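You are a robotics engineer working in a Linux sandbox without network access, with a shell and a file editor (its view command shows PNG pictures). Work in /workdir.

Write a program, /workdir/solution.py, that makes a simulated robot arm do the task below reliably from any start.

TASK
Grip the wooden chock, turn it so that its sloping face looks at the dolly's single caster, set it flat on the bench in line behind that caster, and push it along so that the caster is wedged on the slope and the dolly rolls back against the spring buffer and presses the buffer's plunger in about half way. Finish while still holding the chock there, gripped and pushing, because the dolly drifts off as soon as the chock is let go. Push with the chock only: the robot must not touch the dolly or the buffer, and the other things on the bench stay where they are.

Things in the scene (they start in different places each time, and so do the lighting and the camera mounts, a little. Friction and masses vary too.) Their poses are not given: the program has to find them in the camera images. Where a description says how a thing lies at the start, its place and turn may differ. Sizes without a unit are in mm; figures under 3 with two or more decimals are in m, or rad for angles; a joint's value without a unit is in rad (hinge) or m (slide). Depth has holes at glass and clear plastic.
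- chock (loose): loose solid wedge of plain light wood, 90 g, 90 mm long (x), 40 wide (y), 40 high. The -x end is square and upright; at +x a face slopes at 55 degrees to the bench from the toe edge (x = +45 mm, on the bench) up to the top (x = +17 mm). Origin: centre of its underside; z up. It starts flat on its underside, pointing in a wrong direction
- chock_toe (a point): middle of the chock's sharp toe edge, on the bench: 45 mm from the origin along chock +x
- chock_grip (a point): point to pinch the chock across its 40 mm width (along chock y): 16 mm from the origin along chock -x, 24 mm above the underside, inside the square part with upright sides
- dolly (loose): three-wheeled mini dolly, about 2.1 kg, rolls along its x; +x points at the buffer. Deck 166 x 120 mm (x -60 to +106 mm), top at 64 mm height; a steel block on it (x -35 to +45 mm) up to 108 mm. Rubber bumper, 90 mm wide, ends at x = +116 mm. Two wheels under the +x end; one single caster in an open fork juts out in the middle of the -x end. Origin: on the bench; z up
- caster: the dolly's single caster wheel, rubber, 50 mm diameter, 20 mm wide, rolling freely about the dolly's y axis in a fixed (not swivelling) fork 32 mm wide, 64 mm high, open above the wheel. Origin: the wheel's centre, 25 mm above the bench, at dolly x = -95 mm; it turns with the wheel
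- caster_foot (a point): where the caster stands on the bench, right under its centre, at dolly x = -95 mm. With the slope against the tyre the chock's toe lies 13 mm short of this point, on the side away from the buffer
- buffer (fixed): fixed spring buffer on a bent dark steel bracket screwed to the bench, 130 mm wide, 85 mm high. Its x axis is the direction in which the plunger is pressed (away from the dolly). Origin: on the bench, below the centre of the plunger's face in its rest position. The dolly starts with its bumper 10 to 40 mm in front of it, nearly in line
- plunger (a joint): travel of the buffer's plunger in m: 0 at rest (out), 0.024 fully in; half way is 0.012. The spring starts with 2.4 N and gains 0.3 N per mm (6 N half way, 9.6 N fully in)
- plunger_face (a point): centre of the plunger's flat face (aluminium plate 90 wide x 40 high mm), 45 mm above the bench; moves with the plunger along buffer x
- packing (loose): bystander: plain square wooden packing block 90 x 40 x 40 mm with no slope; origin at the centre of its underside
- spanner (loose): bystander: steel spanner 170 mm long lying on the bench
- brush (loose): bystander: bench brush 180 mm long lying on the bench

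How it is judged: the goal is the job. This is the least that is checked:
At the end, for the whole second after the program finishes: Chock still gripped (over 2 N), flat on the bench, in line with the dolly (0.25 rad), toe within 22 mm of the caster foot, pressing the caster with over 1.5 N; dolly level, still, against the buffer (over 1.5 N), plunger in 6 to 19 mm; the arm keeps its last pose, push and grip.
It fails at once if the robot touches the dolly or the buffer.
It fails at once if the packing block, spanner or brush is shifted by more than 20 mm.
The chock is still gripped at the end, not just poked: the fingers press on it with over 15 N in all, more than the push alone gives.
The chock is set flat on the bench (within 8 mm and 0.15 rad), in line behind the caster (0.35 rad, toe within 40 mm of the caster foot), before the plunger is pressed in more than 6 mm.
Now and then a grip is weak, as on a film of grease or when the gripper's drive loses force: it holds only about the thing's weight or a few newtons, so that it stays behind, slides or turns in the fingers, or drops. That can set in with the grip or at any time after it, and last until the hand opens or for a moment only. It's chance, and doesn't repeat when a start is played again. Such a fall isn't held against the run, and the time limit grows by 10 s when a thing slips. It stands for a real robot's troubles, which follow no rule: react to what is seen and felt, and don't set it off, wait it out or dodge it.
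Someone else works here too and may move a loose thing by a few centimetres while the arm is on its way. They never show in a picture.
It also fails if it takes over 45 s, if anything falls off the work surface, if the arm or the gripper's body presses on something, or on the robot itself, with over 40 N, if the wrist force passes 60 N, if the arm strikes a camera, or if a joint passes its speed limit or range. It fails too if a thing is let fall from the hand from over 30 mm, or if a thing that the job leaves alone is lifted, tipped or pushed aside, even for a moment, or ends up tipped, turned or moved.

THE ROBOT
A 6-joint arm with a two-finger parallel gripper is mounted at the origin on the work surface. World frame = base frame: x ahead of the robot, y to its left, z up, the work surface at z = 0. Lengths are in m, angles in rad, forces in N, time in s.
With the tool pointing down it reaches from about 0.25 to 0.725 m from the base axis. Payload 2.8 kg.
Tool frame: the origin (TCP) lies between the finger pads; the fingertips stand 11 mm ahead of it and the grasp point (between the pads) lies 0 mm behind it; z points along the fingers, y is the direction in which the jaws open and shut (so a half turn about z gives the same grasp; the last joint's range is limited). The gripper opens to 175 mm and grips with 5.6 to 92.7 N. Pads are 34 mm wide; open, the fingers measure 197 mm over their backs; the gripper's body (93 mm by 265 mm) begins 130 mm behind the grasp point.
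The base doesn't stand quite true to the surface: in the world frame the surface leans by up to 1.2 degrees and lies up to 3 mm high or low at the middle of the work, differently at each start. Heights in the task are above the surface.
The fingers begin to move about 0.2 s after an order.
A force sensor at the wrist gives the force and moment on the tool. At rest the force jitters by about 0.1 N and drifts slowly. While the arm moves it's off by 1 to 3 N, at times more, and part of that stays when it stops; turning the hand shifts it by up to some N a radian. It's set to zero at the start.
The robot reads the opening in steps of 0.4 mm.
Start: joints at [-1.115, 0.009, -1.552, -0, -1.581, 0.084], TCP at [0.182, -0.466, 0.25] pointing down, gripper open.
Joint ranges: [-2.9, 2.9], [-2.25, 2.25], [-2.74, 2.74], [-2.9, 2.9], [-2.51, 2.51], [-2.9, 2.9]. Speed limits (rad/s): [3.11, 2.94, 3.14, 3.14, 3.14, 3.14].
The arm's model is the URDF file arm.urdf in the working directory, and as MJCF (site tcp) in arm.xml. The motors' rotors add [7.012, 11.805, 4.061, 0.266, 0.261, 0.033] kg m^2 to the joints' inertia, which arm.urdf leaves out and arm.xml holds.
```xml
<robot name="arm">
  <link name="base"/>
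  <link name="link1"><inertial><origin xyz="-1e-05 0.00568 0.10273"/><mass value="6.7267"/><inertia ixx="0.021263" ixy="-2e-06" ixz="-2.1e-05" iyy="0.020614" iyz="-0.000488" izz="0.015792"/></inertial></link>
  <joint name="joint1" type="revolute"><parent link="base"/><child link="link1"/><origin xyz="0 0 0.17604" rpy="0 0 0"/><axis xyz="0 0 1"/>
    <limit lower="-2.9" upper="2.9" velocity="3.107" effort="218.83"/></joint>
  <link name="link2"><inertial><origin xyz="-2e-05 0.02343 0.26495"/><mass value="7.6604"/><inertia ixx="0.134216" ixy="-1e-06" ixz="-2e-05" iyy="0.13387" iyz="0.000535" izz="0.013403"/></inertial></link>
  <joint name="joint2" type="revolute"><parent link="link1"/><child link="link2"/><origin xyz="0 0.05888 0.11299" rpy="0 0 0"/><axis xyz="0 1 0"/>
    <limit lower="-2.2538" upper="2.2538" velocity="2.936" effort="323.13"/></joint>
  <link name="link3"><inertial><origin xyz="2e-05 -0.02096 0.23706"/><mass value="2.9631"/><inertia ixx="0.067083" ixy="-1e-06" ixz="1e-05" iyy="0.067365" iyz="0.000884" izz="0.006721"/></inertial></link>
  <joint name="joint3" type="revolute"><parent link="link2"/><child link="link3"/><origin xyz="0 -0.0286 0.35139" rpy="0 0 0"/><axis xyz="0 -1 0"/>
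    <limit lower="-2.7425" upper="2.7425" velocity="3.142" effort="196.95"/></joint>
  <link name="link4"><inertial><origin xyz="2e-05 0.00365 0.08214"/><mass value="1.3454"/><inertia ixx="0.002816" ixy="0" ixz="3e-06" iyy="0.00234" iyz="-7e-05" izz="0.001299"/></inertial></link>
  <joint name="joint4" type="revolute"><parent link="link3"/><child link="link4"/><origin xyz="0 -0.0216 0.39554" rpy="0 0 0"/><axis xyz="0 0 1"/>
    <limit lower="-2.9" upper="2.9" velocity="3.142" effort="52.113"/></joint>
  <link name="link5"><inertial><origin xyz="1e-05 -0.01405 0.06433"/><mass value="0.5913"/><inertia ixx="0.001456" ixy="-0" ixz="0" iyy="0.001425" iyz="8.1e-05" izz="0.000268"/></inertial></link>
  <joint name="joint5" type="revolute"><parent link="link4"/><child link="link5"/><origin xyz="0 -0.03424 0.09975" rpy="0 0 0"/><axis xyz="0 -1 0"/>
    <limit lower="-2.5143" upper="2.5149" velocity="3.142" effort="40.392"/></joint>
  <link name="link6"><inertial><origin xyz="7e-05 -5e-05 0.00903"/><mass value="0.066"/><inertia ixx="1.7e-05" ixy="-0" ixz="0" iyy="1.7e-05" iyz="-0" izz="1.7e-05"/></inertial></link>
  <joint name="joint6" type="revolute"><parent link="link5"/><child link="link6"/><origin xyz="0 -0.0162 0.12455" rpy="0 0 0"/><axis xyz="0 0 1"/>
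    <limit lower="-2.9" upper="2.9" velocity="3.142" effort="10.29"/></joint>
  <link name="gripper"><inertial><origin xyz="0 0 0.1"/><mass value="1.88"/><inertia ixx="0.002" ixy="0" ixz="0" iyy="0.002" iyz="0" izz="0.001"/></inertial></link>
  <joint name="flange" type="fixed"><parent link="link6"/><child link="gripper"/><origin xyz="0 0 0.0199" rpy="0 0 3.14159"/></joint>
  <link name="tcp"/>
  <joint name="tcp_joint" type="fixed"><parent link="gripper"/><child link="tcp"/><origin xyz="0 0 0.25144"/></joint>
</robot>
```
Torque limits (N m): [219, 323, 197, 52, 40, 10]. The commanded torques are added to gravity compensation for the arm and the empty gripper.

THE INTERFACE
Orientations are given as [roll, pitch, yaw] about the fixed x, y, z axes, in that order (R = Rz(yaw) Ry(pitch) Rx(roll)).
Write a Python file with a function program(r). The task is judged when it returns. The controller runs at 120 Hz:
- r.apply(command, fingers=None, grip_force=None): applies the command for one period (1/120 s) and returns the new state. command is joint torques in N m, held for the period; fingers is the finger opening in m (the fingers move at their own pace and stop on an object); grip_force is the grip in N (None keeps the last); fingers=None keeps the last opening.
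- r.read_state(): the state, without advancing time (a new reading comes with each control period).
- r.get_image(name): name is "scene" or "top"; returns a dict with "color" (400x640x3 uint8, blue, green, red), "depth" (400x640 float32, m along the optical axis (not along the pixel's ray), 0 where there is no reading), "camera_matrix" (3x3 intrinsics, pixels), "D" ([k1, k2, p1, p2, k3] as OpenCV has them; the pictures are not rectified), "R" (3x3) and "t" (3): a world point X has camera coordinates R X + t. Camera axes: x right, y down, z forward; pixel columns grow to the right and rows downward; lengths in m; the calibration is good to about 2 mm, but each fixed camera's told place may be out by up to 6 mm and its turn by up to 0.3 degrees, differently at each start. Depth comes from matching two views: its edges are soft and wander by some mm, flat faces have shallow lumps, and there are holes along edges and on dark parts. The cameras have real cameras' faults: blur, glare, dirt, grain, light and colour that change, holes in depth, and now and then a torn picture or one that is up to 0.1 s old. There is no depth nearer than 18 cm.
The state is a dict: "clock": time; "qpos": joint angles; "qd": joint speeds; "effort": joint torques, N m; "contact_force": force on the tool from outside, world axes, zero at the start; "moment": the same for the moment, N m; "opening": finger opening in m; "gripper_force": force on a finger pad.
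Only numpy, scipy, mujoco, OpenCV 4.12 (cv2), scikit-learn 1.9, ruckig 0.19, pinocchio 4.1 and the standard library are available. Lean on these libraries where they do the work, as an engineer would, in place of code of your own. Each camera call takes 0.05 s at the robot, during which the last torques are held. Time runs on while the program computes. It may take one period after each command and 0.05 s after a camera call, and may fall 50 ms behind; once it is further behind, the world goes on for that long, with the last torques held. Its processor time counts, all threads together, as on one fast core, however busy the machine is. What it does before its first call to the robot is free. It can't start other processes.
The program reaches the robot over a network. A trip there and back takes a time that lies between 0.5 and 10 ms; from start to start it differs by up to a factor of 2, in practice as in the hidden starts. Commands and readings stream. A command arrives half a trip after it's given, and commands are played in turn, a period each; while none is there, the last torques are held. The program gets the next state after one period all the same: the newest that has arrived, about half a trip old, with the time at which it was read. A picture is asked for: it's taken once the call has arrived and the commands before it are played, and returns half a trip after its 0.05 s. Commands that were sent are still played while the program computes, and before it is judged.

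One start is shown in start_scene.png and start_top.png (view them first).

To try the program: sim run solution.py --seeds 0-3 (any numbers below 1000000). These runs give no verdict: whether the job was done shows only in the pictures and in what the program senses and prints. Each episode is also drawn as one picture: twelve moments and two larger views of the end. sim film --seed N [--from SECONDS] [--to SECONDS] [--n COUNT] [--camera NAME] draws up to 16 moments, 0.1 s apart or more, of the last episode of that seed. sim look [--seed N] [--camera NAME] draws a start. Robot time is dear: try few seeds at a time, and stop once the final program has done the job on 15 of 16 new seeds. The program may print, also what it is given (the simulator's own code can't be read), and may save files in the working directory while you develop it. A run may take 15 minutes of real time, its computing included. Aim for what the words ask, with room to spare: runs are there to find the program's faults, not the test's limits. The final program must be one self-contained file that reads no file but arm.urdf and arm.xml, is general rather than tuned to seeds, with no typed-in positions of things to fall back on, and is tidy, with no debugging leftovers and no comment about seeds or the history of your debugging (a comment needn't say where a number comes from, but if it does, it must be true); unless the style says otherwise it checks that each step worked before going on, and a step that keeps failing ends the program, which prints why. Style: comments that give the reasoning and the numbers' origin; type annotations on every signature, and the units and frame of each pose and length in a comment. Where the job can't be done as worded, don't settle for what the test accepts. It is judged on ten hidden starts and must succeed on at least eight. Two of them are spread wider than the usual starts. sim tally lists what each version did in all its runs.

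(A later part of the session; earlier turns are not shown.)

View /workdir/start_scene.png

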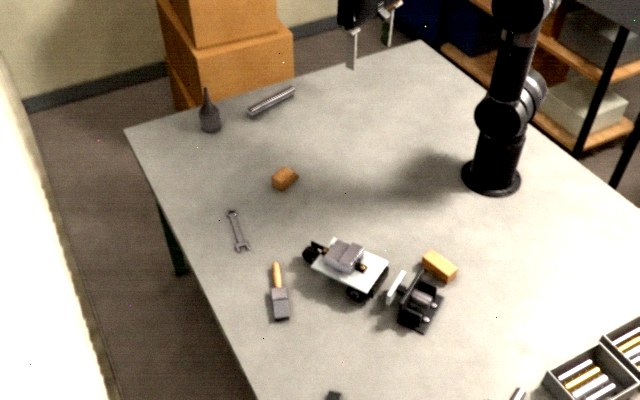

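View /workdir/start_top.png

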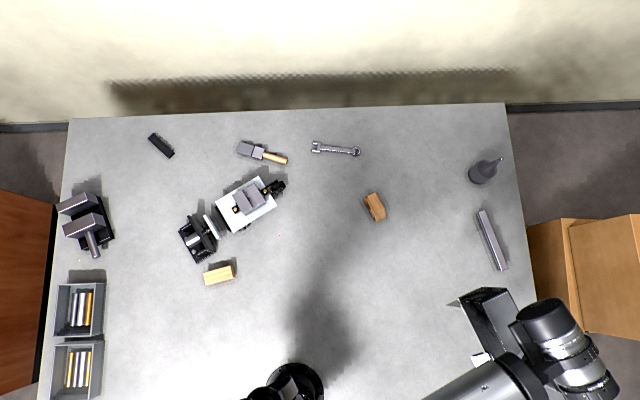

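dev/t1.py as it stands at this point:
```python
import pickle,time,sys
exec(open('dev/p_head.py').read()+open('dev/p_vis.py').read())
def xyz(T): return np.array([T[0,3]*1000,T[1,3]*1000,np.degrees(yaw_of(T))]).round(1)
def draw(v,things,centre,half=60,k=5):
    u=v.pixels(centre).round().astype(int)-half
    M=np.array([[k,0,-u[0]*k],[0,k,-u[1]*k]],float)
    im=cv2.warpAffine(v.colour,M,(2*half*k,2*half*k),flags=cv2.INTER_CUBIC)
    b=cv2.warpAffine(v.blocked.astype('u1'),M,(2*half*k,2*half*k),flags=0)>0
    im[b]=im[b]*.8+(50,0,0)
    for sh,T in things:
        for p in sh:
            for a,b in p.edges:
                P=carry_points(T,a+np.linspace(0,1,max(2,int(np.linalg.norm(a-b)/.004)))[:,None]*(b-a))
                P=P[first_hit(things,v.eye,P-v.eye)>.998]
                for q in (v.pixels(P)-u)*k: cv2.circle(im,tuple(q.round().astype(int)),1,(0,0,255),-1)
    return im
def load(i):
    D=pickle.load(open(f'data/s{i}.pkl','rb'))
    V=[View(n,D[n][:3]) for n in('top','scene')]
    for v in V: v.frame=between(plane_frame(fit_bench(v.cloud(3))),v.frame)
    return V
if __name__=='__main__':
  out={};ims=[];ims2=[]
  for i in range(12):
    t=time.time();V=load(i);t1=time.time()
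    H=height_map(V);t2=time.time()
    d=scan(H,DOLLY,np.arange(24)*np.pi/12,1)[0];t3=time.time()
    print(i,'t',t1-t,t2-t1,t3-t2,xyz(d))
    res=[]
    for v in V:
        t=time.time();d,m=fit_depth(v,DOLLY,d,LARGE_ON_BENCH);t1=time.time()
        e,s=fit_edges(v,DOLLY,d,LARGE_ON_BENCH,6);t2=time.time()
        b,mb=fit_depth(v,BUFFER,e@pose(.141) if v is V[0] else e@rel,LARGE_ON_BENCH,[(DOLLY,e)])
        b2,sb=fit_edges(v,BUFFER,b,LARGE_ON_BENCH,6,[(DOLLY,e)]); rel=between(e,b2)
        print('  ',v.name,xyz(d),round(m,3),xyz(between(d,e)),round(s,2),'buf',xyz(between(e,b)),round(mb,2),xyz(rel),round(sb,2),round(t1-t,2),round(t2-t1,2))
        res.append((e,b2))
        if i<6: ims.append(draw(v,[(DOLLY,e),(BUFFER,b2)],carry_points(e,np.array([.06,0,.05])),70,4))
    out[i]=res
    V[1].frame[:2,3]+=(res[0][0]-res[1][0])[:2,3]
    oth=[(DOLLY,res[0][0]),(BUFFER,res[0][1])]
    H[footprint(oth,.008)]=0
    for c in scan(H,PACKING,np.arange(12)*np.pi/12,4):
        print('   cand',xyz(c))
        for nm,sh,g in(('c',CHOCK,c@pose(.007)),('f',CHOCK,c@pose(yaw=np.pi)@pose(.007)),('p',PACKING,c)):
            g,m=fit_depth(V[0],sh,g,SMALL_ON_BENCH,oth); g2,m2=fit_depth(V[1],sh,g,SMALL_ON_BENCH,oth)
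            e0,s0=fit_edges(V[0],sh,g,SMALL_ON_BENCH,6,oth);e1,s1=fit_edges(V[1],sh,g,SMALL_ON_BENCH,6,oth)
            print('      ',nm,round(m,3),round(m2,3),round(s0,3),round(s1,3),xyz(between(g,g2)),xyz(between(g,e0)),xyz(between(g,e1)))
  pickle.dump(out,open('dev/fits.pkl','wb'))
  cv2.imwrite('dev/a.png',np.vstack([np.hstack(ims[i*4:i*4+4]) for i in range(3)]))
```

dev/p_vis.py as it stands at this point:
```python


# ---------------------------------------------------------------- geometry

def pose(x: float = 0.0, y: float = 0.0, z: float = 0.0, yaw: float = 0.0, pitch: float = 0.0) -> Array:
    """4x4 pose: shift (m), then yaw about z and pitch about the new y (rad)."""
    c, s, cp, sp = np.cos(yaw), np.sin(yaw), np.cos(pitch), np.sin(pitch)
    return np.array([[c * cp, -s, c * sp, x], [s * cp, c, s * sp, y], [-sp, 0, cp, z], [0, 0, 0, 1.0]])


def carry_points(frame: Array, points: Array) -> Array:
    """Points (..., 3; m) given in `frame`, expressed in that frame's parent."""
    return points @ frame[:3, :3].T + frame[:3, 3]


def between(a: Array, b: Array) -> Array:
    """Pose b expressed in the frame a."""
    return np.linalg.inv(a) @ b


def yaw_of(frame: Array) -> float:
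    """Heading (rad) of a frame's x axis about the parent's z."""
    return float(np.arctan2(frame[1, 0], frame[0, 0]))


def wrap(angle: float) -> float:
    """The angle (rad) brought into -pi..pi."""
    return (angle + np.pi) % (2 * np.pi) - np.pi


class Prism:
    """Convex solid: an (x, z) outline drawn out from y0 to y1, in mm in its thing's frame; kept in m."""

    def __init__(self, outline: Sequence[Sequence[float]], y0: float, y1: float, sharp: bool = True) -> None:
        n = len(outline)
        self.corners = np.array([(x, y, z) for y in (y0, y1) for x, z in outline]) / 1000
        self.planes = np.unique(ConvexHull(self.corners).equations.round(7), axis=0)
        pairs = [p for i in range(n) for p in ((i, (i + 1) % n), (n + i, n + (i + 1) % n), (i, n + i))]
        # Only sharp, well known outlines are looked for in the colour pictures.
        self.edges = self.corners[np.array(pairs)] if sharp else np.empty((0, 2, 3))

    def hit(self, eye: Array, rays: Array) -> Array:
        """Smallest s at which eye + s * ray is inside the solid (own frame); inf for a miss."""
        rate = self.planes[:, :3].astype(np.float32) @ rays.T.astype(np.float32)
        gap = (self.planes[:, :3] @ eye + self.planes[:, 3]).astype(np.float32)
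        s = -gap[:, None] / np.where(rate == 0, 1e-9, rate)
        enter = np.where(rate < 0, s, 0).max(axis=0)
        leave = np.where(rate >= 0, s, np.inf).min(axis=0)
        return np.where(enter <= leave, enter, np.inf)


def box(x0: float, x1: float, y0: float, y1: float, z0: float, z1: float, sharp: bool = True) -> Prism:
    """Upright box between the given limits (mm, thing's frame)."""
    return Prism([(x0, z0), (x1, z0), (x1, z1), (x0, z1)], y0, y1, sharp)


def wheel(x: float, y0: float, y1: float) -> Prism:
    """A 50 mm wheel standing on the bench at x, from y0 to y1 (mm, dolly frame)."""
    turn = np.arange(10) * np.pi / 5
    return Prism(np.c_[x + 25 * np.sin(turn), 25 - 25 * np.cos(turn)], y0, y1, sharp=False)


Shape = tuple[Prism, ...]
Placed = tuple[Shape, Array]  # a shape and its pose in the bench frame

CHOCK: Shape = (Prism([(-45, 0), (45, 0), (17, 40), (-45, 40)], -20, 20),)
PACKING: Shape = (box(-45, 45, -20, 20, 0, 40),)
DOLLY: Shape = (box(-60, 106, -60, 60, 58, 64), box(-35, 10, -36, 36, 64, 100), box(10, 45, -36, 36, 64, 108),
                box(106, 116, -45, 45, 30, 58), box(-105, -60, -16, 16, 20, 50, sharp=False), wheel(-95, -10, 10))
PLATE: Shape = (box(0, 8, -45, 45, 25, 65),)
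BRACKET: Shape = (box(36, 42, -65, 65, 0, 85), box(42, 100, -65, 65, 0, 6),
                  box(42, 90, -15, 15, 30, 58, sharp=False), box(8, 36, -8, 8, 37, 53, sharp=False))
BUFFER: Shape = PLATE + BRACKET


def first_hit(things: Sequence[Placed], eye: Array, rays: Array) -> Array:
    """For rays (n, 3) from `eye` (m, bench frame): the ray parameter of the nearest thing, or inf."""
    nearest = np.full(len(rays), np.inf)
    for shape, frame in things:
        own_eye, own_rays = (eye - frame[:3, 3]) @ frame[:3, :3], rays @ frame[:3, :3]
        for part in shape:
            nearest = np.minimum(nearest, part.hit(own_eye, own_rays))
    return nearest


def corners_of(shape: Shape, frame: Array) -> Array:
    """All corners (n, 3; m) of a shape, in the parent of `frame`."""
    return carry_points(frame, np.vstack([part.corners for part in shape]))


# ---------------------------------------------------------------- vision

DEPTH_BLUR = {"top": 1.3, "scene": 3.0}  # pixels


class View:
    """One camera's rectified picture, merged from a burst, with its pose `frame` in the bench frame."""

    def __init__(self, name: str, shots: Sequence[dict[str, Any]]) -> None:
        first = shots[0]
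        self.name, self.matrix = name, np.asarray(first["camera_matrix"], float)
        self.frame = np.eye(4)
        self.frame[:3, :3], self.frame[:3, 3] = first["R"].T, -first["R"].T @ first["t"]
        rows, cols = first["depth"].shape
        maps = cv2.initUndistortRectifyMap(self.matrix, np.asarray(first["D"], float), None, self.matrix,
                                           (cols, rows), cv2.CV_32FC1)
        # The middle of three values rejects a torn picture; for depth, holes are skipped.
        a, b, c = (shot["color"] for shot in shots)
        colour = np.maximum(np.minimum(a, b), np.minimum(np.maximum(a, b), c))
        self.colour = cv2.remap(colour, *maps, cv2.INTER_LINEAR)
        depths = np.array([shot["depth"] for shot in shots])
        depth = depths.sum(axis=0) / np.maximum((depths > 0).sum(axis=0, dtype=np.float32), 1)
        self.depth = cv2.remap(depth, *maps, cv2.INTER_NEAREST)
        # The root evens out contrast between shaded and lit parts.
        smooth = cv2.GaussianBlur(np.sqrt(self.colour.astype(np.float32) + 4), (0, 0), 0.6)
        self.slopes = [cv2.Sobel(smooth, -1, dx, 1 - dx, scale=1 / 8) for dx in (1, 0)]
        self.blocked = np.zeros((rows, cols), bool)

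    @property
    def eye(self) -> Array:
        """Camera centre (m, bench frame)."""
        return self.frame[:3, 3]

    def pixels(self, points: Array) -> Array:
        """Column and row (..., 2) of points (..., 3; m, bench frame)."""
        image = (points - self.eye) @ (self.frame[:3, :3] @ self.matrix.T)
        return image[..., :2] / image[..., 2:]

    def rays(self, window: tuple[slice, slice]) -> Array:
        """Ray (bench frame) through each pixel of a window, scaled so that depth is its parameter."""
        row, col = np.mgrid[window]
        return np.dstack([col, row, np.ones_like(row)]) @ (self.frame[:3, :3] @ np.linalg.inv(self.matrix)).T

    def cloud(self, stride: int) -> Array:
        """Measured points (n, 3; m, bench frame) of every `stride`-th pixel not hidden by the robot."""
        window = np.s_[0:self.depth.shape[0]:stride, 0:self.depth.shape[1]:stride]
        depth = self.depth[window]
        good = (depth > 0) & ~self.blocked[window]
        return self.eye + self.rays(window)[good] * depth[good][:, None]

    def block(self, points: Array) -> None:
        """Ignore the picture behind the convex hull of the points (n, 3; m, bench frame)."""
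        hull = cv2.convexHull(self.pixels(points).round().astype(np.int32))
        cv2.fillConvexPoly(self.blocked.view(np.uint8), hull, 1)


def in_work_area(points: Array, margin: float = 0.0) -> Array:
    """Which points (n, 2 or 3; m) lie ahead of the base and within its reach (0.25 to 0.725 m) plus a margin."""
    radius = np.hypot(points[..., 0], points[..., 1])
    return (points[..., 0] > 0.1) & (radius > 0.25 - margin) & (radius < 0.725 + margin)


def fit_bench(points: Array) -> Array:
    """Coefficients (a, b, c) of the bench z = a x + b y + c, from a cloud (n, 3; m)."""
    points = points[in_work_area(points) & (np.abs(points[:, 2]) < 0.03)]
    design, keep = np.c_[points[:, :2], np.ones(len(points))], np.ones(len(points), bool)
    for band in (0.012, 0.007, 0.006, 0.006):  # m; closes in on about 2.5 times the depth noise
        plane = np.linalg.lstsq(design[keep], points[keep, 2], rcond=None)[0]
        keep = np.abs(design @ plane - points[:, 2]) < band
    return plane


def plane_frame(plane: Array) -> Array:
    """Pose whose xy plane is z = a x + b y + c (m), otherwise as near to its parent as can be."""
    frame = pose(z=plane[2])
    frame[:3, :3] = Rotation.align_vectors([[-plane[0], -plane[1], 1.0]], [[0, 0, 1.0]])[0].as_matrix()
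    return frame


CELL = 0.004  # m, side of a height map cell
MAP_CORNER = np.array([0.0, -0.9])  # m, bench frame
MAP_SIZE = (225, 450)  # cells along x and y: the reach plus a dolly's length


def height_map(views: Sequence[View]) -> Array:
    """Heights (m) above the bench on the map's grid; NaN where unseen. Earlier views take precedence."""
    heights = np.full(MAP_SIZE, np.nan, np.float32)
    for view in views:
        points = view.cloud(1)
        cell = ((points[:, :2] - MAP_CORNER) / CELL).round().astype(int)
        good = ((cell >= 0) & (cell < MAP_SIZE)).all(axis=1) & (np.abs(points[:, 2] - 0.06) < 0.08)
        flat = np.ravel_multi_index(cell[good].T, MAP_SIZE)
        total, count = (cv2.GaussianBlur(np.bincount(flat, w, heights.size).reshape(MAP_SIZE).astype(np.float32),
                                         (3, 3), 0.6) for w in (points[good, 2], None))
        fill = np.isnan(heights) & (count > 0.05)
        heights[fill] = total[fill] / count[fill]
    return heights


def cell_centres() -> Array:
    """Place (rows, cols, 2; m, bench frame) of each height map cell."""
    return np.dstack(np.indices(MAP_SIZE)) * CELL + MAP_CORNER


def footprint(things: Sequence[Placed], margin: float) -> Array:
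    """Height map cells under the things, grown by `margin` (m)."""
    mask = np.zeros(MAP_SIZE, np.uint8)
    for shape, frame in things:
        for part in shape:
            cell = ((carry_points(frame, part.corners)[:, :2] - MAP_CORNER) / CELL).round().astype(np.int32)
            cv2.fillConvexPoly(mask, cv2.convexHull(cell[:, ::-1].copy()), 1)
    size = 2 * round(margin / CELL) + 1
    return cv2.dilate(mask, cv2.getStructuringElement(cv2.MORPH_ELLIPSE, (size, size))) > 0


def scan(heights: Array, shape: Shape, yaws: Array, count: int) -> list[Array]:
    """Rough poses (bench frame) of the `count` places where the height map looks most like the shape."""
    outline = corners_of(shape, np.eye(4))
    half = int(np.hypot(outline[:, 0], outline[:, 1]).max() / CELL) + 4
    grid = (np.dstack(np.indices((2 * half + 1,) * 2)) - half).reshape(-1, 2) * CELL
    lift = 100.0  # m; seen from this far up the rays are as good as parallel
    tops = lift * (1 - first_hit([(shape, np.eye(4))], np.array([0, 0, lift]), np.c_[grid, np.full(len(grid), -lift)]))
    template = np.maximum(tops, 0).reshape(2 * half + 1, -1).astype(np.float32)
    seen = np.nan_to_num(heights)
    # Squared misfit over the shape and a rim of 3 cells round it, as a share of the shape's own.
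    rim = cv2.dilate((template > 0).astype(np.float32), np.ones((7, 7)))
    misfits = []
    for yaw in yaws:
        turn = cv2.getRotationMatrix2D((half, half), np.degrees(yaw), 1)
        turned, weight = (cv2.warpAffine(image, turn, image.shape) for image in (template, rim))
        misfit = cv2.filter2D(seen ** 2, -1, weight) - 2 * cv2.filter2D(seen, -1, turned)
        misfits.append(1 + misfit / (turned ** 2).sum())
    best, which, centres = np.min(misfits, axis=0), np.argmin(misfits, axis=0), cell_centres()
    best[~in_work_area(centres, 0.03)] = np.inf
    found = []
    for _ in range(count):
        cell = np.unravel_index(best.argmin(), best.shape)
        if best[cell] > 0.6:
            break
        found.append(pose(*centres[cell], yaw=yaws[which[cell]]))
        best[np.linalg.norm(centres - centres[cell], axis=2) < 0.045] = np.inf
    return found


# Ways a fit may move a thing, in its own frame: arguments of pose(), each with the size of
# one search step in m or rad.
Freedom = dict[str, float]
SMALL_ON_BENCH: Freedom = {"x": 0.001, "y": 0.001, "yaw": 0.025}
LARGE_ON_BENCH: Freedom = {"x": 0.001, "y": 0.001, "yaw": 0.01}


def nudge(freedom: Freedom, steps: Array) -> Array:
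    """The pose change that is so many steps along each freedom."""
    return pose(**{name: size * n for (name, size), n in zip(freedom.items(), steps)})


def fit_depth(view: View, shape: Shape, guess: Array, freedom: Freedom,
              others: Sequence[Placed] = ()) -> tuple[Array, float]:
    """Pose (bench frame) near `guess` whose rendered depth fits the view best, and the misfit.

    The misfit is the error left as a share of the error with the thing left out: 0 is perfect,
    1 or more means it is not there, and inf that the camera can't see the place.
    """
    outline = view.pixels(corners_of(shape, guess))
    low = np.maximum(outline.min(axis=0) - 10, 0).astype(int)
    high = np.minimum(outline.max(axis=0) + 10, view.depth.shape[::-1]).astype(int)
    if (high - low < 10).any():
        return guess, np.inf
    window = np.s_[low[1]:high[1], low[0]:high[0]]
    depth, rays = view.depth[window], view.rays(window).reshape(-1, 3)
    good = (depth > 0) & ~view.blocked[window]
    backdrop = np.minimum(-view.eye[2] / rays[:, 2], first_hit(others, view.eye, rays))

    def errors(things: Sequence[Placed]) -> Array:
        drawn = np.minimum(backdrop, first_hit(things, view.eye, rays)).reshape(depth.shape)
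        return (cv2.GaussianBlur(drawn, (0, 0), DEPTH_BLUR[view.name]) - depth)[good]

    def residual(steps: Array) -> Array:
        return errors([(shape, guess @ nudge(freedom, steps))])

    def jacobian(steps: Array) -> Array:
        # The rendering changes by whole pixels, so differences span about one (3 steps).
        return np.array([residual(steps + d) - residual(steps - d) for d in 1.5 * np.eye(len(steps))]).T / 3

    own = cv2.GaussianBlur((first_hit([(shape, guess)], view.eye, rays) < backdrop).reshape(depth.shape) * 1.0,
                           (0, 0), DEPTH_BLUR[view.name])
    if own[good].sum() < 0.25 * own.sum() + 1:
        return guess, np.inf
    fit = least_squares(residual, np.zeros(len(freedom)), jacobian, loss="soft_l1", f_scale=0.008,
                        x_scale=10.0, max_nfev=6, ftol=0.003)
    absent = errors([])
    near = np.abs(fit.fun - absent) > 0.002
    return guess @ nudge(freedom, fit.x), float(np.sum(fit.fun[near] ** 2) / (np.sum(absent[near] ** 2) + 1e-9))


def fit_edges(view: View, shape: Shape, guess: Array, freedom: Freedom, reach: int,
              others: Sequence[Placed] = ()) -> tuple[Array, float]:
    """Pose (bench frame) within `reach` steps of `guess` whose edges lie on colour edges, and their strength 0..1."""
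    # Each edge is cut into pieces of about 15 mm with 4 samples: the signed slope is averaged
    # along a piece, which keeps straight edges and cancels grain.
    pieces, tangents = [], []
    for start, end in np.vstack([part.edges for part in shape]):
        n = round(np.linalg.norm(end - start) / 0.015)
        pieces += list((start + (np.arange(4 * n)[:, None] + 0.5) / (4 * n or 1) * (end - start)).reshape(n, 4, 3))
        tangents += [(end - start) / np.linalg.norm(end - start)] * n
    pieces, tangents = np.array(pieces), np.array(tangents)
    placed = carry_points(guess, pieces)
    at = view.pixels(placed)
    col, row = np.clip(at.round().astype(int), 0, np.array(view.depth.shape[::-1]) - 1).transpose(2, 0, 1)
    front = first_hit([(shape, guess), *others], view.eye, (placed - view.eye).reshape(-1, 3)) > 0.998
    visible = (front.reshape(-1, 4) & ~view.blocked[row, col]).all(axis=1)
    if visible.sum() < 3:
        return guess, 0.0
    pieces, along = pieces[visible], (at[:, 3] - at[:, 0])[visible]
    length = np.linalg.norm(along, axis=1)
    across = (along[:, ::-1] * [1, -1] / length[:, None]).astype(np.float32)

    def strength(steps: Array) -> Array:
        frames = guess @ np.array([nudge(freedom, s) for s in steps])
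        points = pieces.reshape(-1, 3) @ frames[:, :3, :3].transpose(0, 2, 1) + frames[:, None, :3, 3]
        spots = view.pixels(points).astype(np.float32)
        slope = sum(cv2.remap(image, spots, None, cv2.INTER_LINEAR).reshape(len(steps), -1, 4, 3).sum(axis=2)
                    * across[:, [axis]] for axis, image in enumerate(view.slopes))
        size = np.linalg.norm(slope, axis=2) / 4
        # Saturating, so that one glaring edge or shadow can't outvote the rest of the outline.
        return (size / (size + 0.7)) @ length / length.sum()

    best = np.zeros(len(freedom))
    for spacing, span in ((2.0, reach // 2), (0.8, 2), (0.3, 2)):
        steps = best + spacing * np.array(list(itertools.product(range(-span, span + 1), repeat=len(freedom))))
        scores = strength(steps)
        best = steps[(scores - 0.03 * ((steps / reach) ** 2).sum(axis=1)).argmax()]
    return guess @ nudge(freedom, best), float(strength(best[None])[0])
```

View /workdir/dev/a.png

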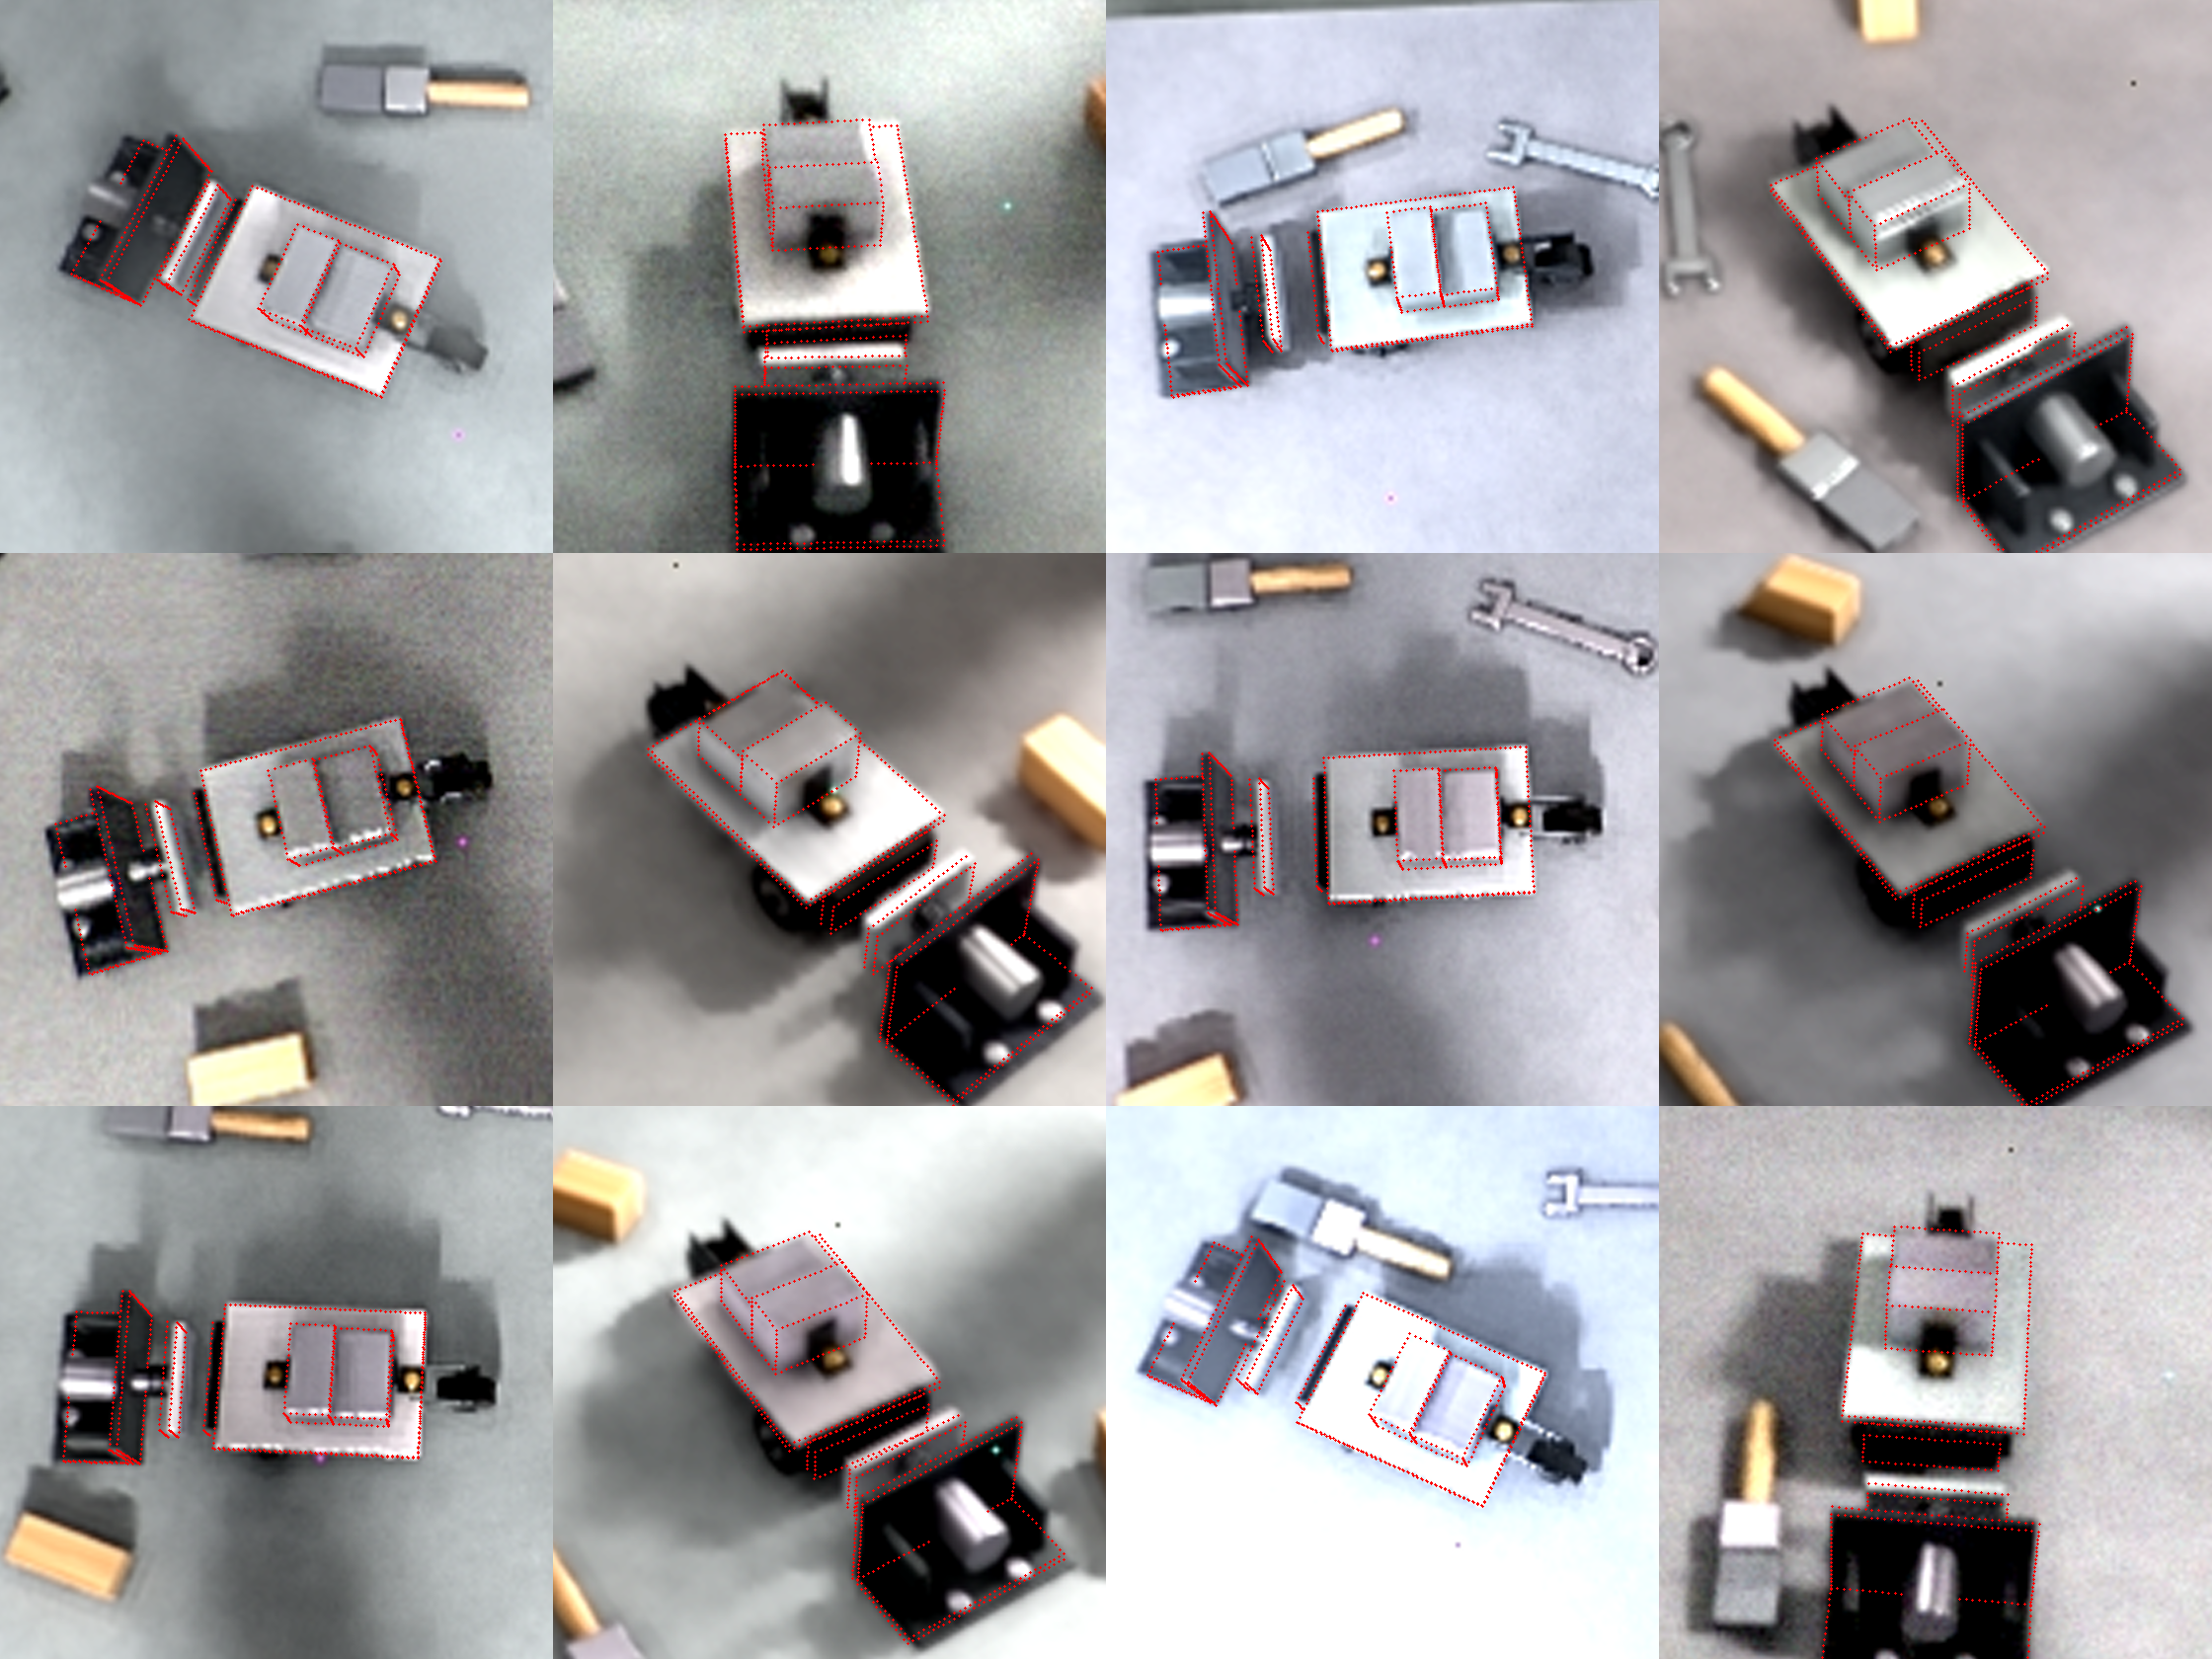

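```bash
cd /workdir; cat > dev/t2.py <<'E'
import sys; sys.path.insert(0,'dev')
from t1 import *
F=pickle.load(open('dev/fits.pkl','rb'))
Vs=[load(i) for i in range(12)]
p=dict(dk=58,bw=36,sx=10,lo=100,b0=30,b1=58,pt=8,k0=36,k1=42,ke=100,kt=6,fx=-112,f0=20)
def shapes(p):
    g=type('o',(),p)
    D=(box(-60,106,-60,60,g.dk,64),box(-35,g.sx,-g.bw,g.bw,64,g.lo),box(g.sx,45,-g.bw,g.bw,64,108),box(106,116,-45,45,g.b0,g.b1),wheel(-95,-10,10),box(g.fx,-60,13,16,g.f0,64),box(g.fx,-60,-16,-13,g.f0,64))
    B=(box(0,g.pt,-45,45,25,65),box(g.k0,g.k1,-65,65,0,85),box(g.k1,g.ke,-65,65,0,g.kt),box(42,90,-15,15,30,58,False),box(8,36,-8,8,37,53,False))
    return D,B
import t1
src=open('dev/p_vis.py').read()
s=src[src.index('def fit_edges'):].replace('def fit_edges','def sc').replace('((2.0, reach // 2), (0.8, 2), (0.3, 2))','()')
exec(s)
def total(p,w):
    D,B=shapes(p)
    return np.mean([sc(Vs[i][c],(D,B)[w],F[i][c][w],LARGE_ON_BENCH,6,[((D,B)[1-w],F[i][c][1-w])])[1] for i in range(12) for c in (0,1)])
for it in range(3):
    for k in p:
        w=int(k in('pt','k0','k1','ke','kt'))
        ds=[-6,-4,-2,-1,0,1,2,4,6] if it<2 else [-2,-1,0,1,2]
        ds=[d for d in ds if not(k=='dk' and p[k]+d>62) and not (k=='kt' and p[k]+d<2) and not(k=='k0' and p[k]+d>p['k1']-3) and not(k=='k1' and p[k]+d<p['k0']+3) and not(k=='pt' and p[k]+d<3) and not (k=='lo' and p[k]+d>106) and not(k=='b1' and p[k]+d>64)]
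        r=[total({**p,k:p[k]+d},w) for d in ds]
        if it==0: print(k,np.round(r,3))
        p[k]+=ds[np.argmax(r)]
    print(p)
    D,B=shapes(p)
    for i in range(12):
        for c in(0,1):
            d=fit_edges(Vs[i][c],D,F[i][c][0],LARGE_ON_BENCH,6,[(B,F[i][c][1])])[0]
            F[i][c]=(d,fit_edges(Vs[i][c],B,F[i][c][1],LARGE_ON_BENCH,6,[(D,d)])[0])
for i in range(12): print(xyz(between(*F[i][0])),xyz(between(*F[i][1])),xyz(between(F[i][0][0],F[i][1][0])),xyz(between(F[i][0][1],F[i][1][1])))
ims=[draw(Vs[i][c],[(D,F[i][c][0]),(B,F[i][c][1])],carry_points(F[i][c][0],np.array([.06,0,.05])),70,6) for i in (2,8) for c in (0,1)]
cv2.imwrite('dev/a.png',np.vstack([np.hstack(ims[:2]),np.hstack(ims[2:])]))
E
OMP_NUM_THREADS=1 python dev/t2.py
```

View /workdir/dev/a.png

```text
dk [0.61  0.614 0.62  0.622 0.624 0.625 0.626 0.631]
bw [0.631 0.632 0.629 0.63  0.631 0.628 0.624 0.619 0.618]
sx [0.625 0.621 0.627 0.63  0.632 0.632 0.631 0.625 0.616]
lo [0.632 0.632 0.632 0.632 0.632 0.632 0.631 0.63  0.624]
b0 [0.631 0.631 0.632 0.632 0.632 0.632 0.632 0.632 0.631]
b1 [0.622 0.626 0.63  0.631 0.632 0.633 0.634 0.639 0.64 ]
pt [0.632 0.63  0.626 0.618 0.609 0.6   0.585 0.583]
k0 [0.599 0.617 0.626 0.628 0.632 0.63  0.629]
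k1 [0.626 0.63  0.632 0.63  0.627 0.614 0.592]
ke [0.624 0.626 0.624 0.627 0.632 0.632 0.632 0.642 0.655]
kt [0.628 0.656 0.655 0.655 0.652 0.653 0.653 0.653]
fx [0.636 0.637 0.638 0.639 0.64  0.64  0.64  0.64  0.639]
f0 [0.64  0.64  0.64  0.64  0.64  0.64  0.64  0.64  0.639]
{'dk': 62, 'bw': 32, 'sx': 11, 'lo': 99, 'b0': 30, 'b1': 64, 'pt': 4, 'k0': 36, 'k1': 42, 'ke': 106, 'kt': 4, 'fx': -110, 'f0': 21}
{'dk': 62, 'bw': 32, 'sx': 11, 'lo': 98, 'b0': 31, 'b1': 64, 'pt': 3, 'k0': 36, 'k1': 41, 'ke': 108, 'kt': 5, 'fx': -108, 'f0': 20}
{'dk': 62, 'bw': 32, 'sx': 11, 'lo': 98, 'b0': 31, 'b1': 64, 'pt': 3, 'k0': 36, 'k1': 41, 'ke': 108, 'kt': 5, 'fx': -106, 'f0': 19}
[142.3  -4.6  -0.6] [141.2  -5.9  -2.5] [-7.2 13.8  0.7] [-8.3 14.  -1.3]
[154.7   2.    0.2] [154.3  -0.7   2.6] [ -1.3 -10.4  -0.8] [ -1.7 -15.3   1.5]
[147.3   0.4   1.4] [147.    0.2   1.8] [10.2  3.7 -0.3] [10.   2.6  0.2]
[158.8   2.4   1.4] [1.627e+02 6.000e+00 1.000e-01] [ 2.2 -5.  -0.3] [ 6.1 -2.3 -1.6]
[1.467e+02 3.500e+00 1.000e-01] [149.1   4.8   1.9] [-0.6  0.  -0.3] [1.8 0.5 1.5]
[161.7   7.1  -0. ] [162.8   6.7   2.7] [-1.9 -3.3 -0.6] [-0.7 -5.5  2. ]
[1.348e+02 1.000e-01 1.000e+00] [135.2  -6.1  -0.4] [  0.1 -11.1   0.1] [  0.2 -17.   -1.3]
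[154.8  -7.4  -1.3] [156.5  -7.5  -0.4] [ 7.6  6.4 -0.7] [9.1 4.6 0.2]
[137.2  -0.2  -0.2] [136.6  -1.4  -0.2] [ 3.7 -6.3  0.1] [ 3.2 -7.2  0.1]
[143.6 -10.7  -0.3] [142.   -5.6  -0.8] [ 4.5 10.2 -0.6] [ 2.8 13.9 -1.1]
[149.1  -3.5   1.3] [152.   -3.1  -1.6] [ 5.1 -0.6  0.9] [ 8.1  2.  -2.1]
[160.2  -2.6   2.6] [159.8  -1.5   2. ] [ 1.6 -5.8 -0.2] [ 1.  -5.2 -0.7]
```

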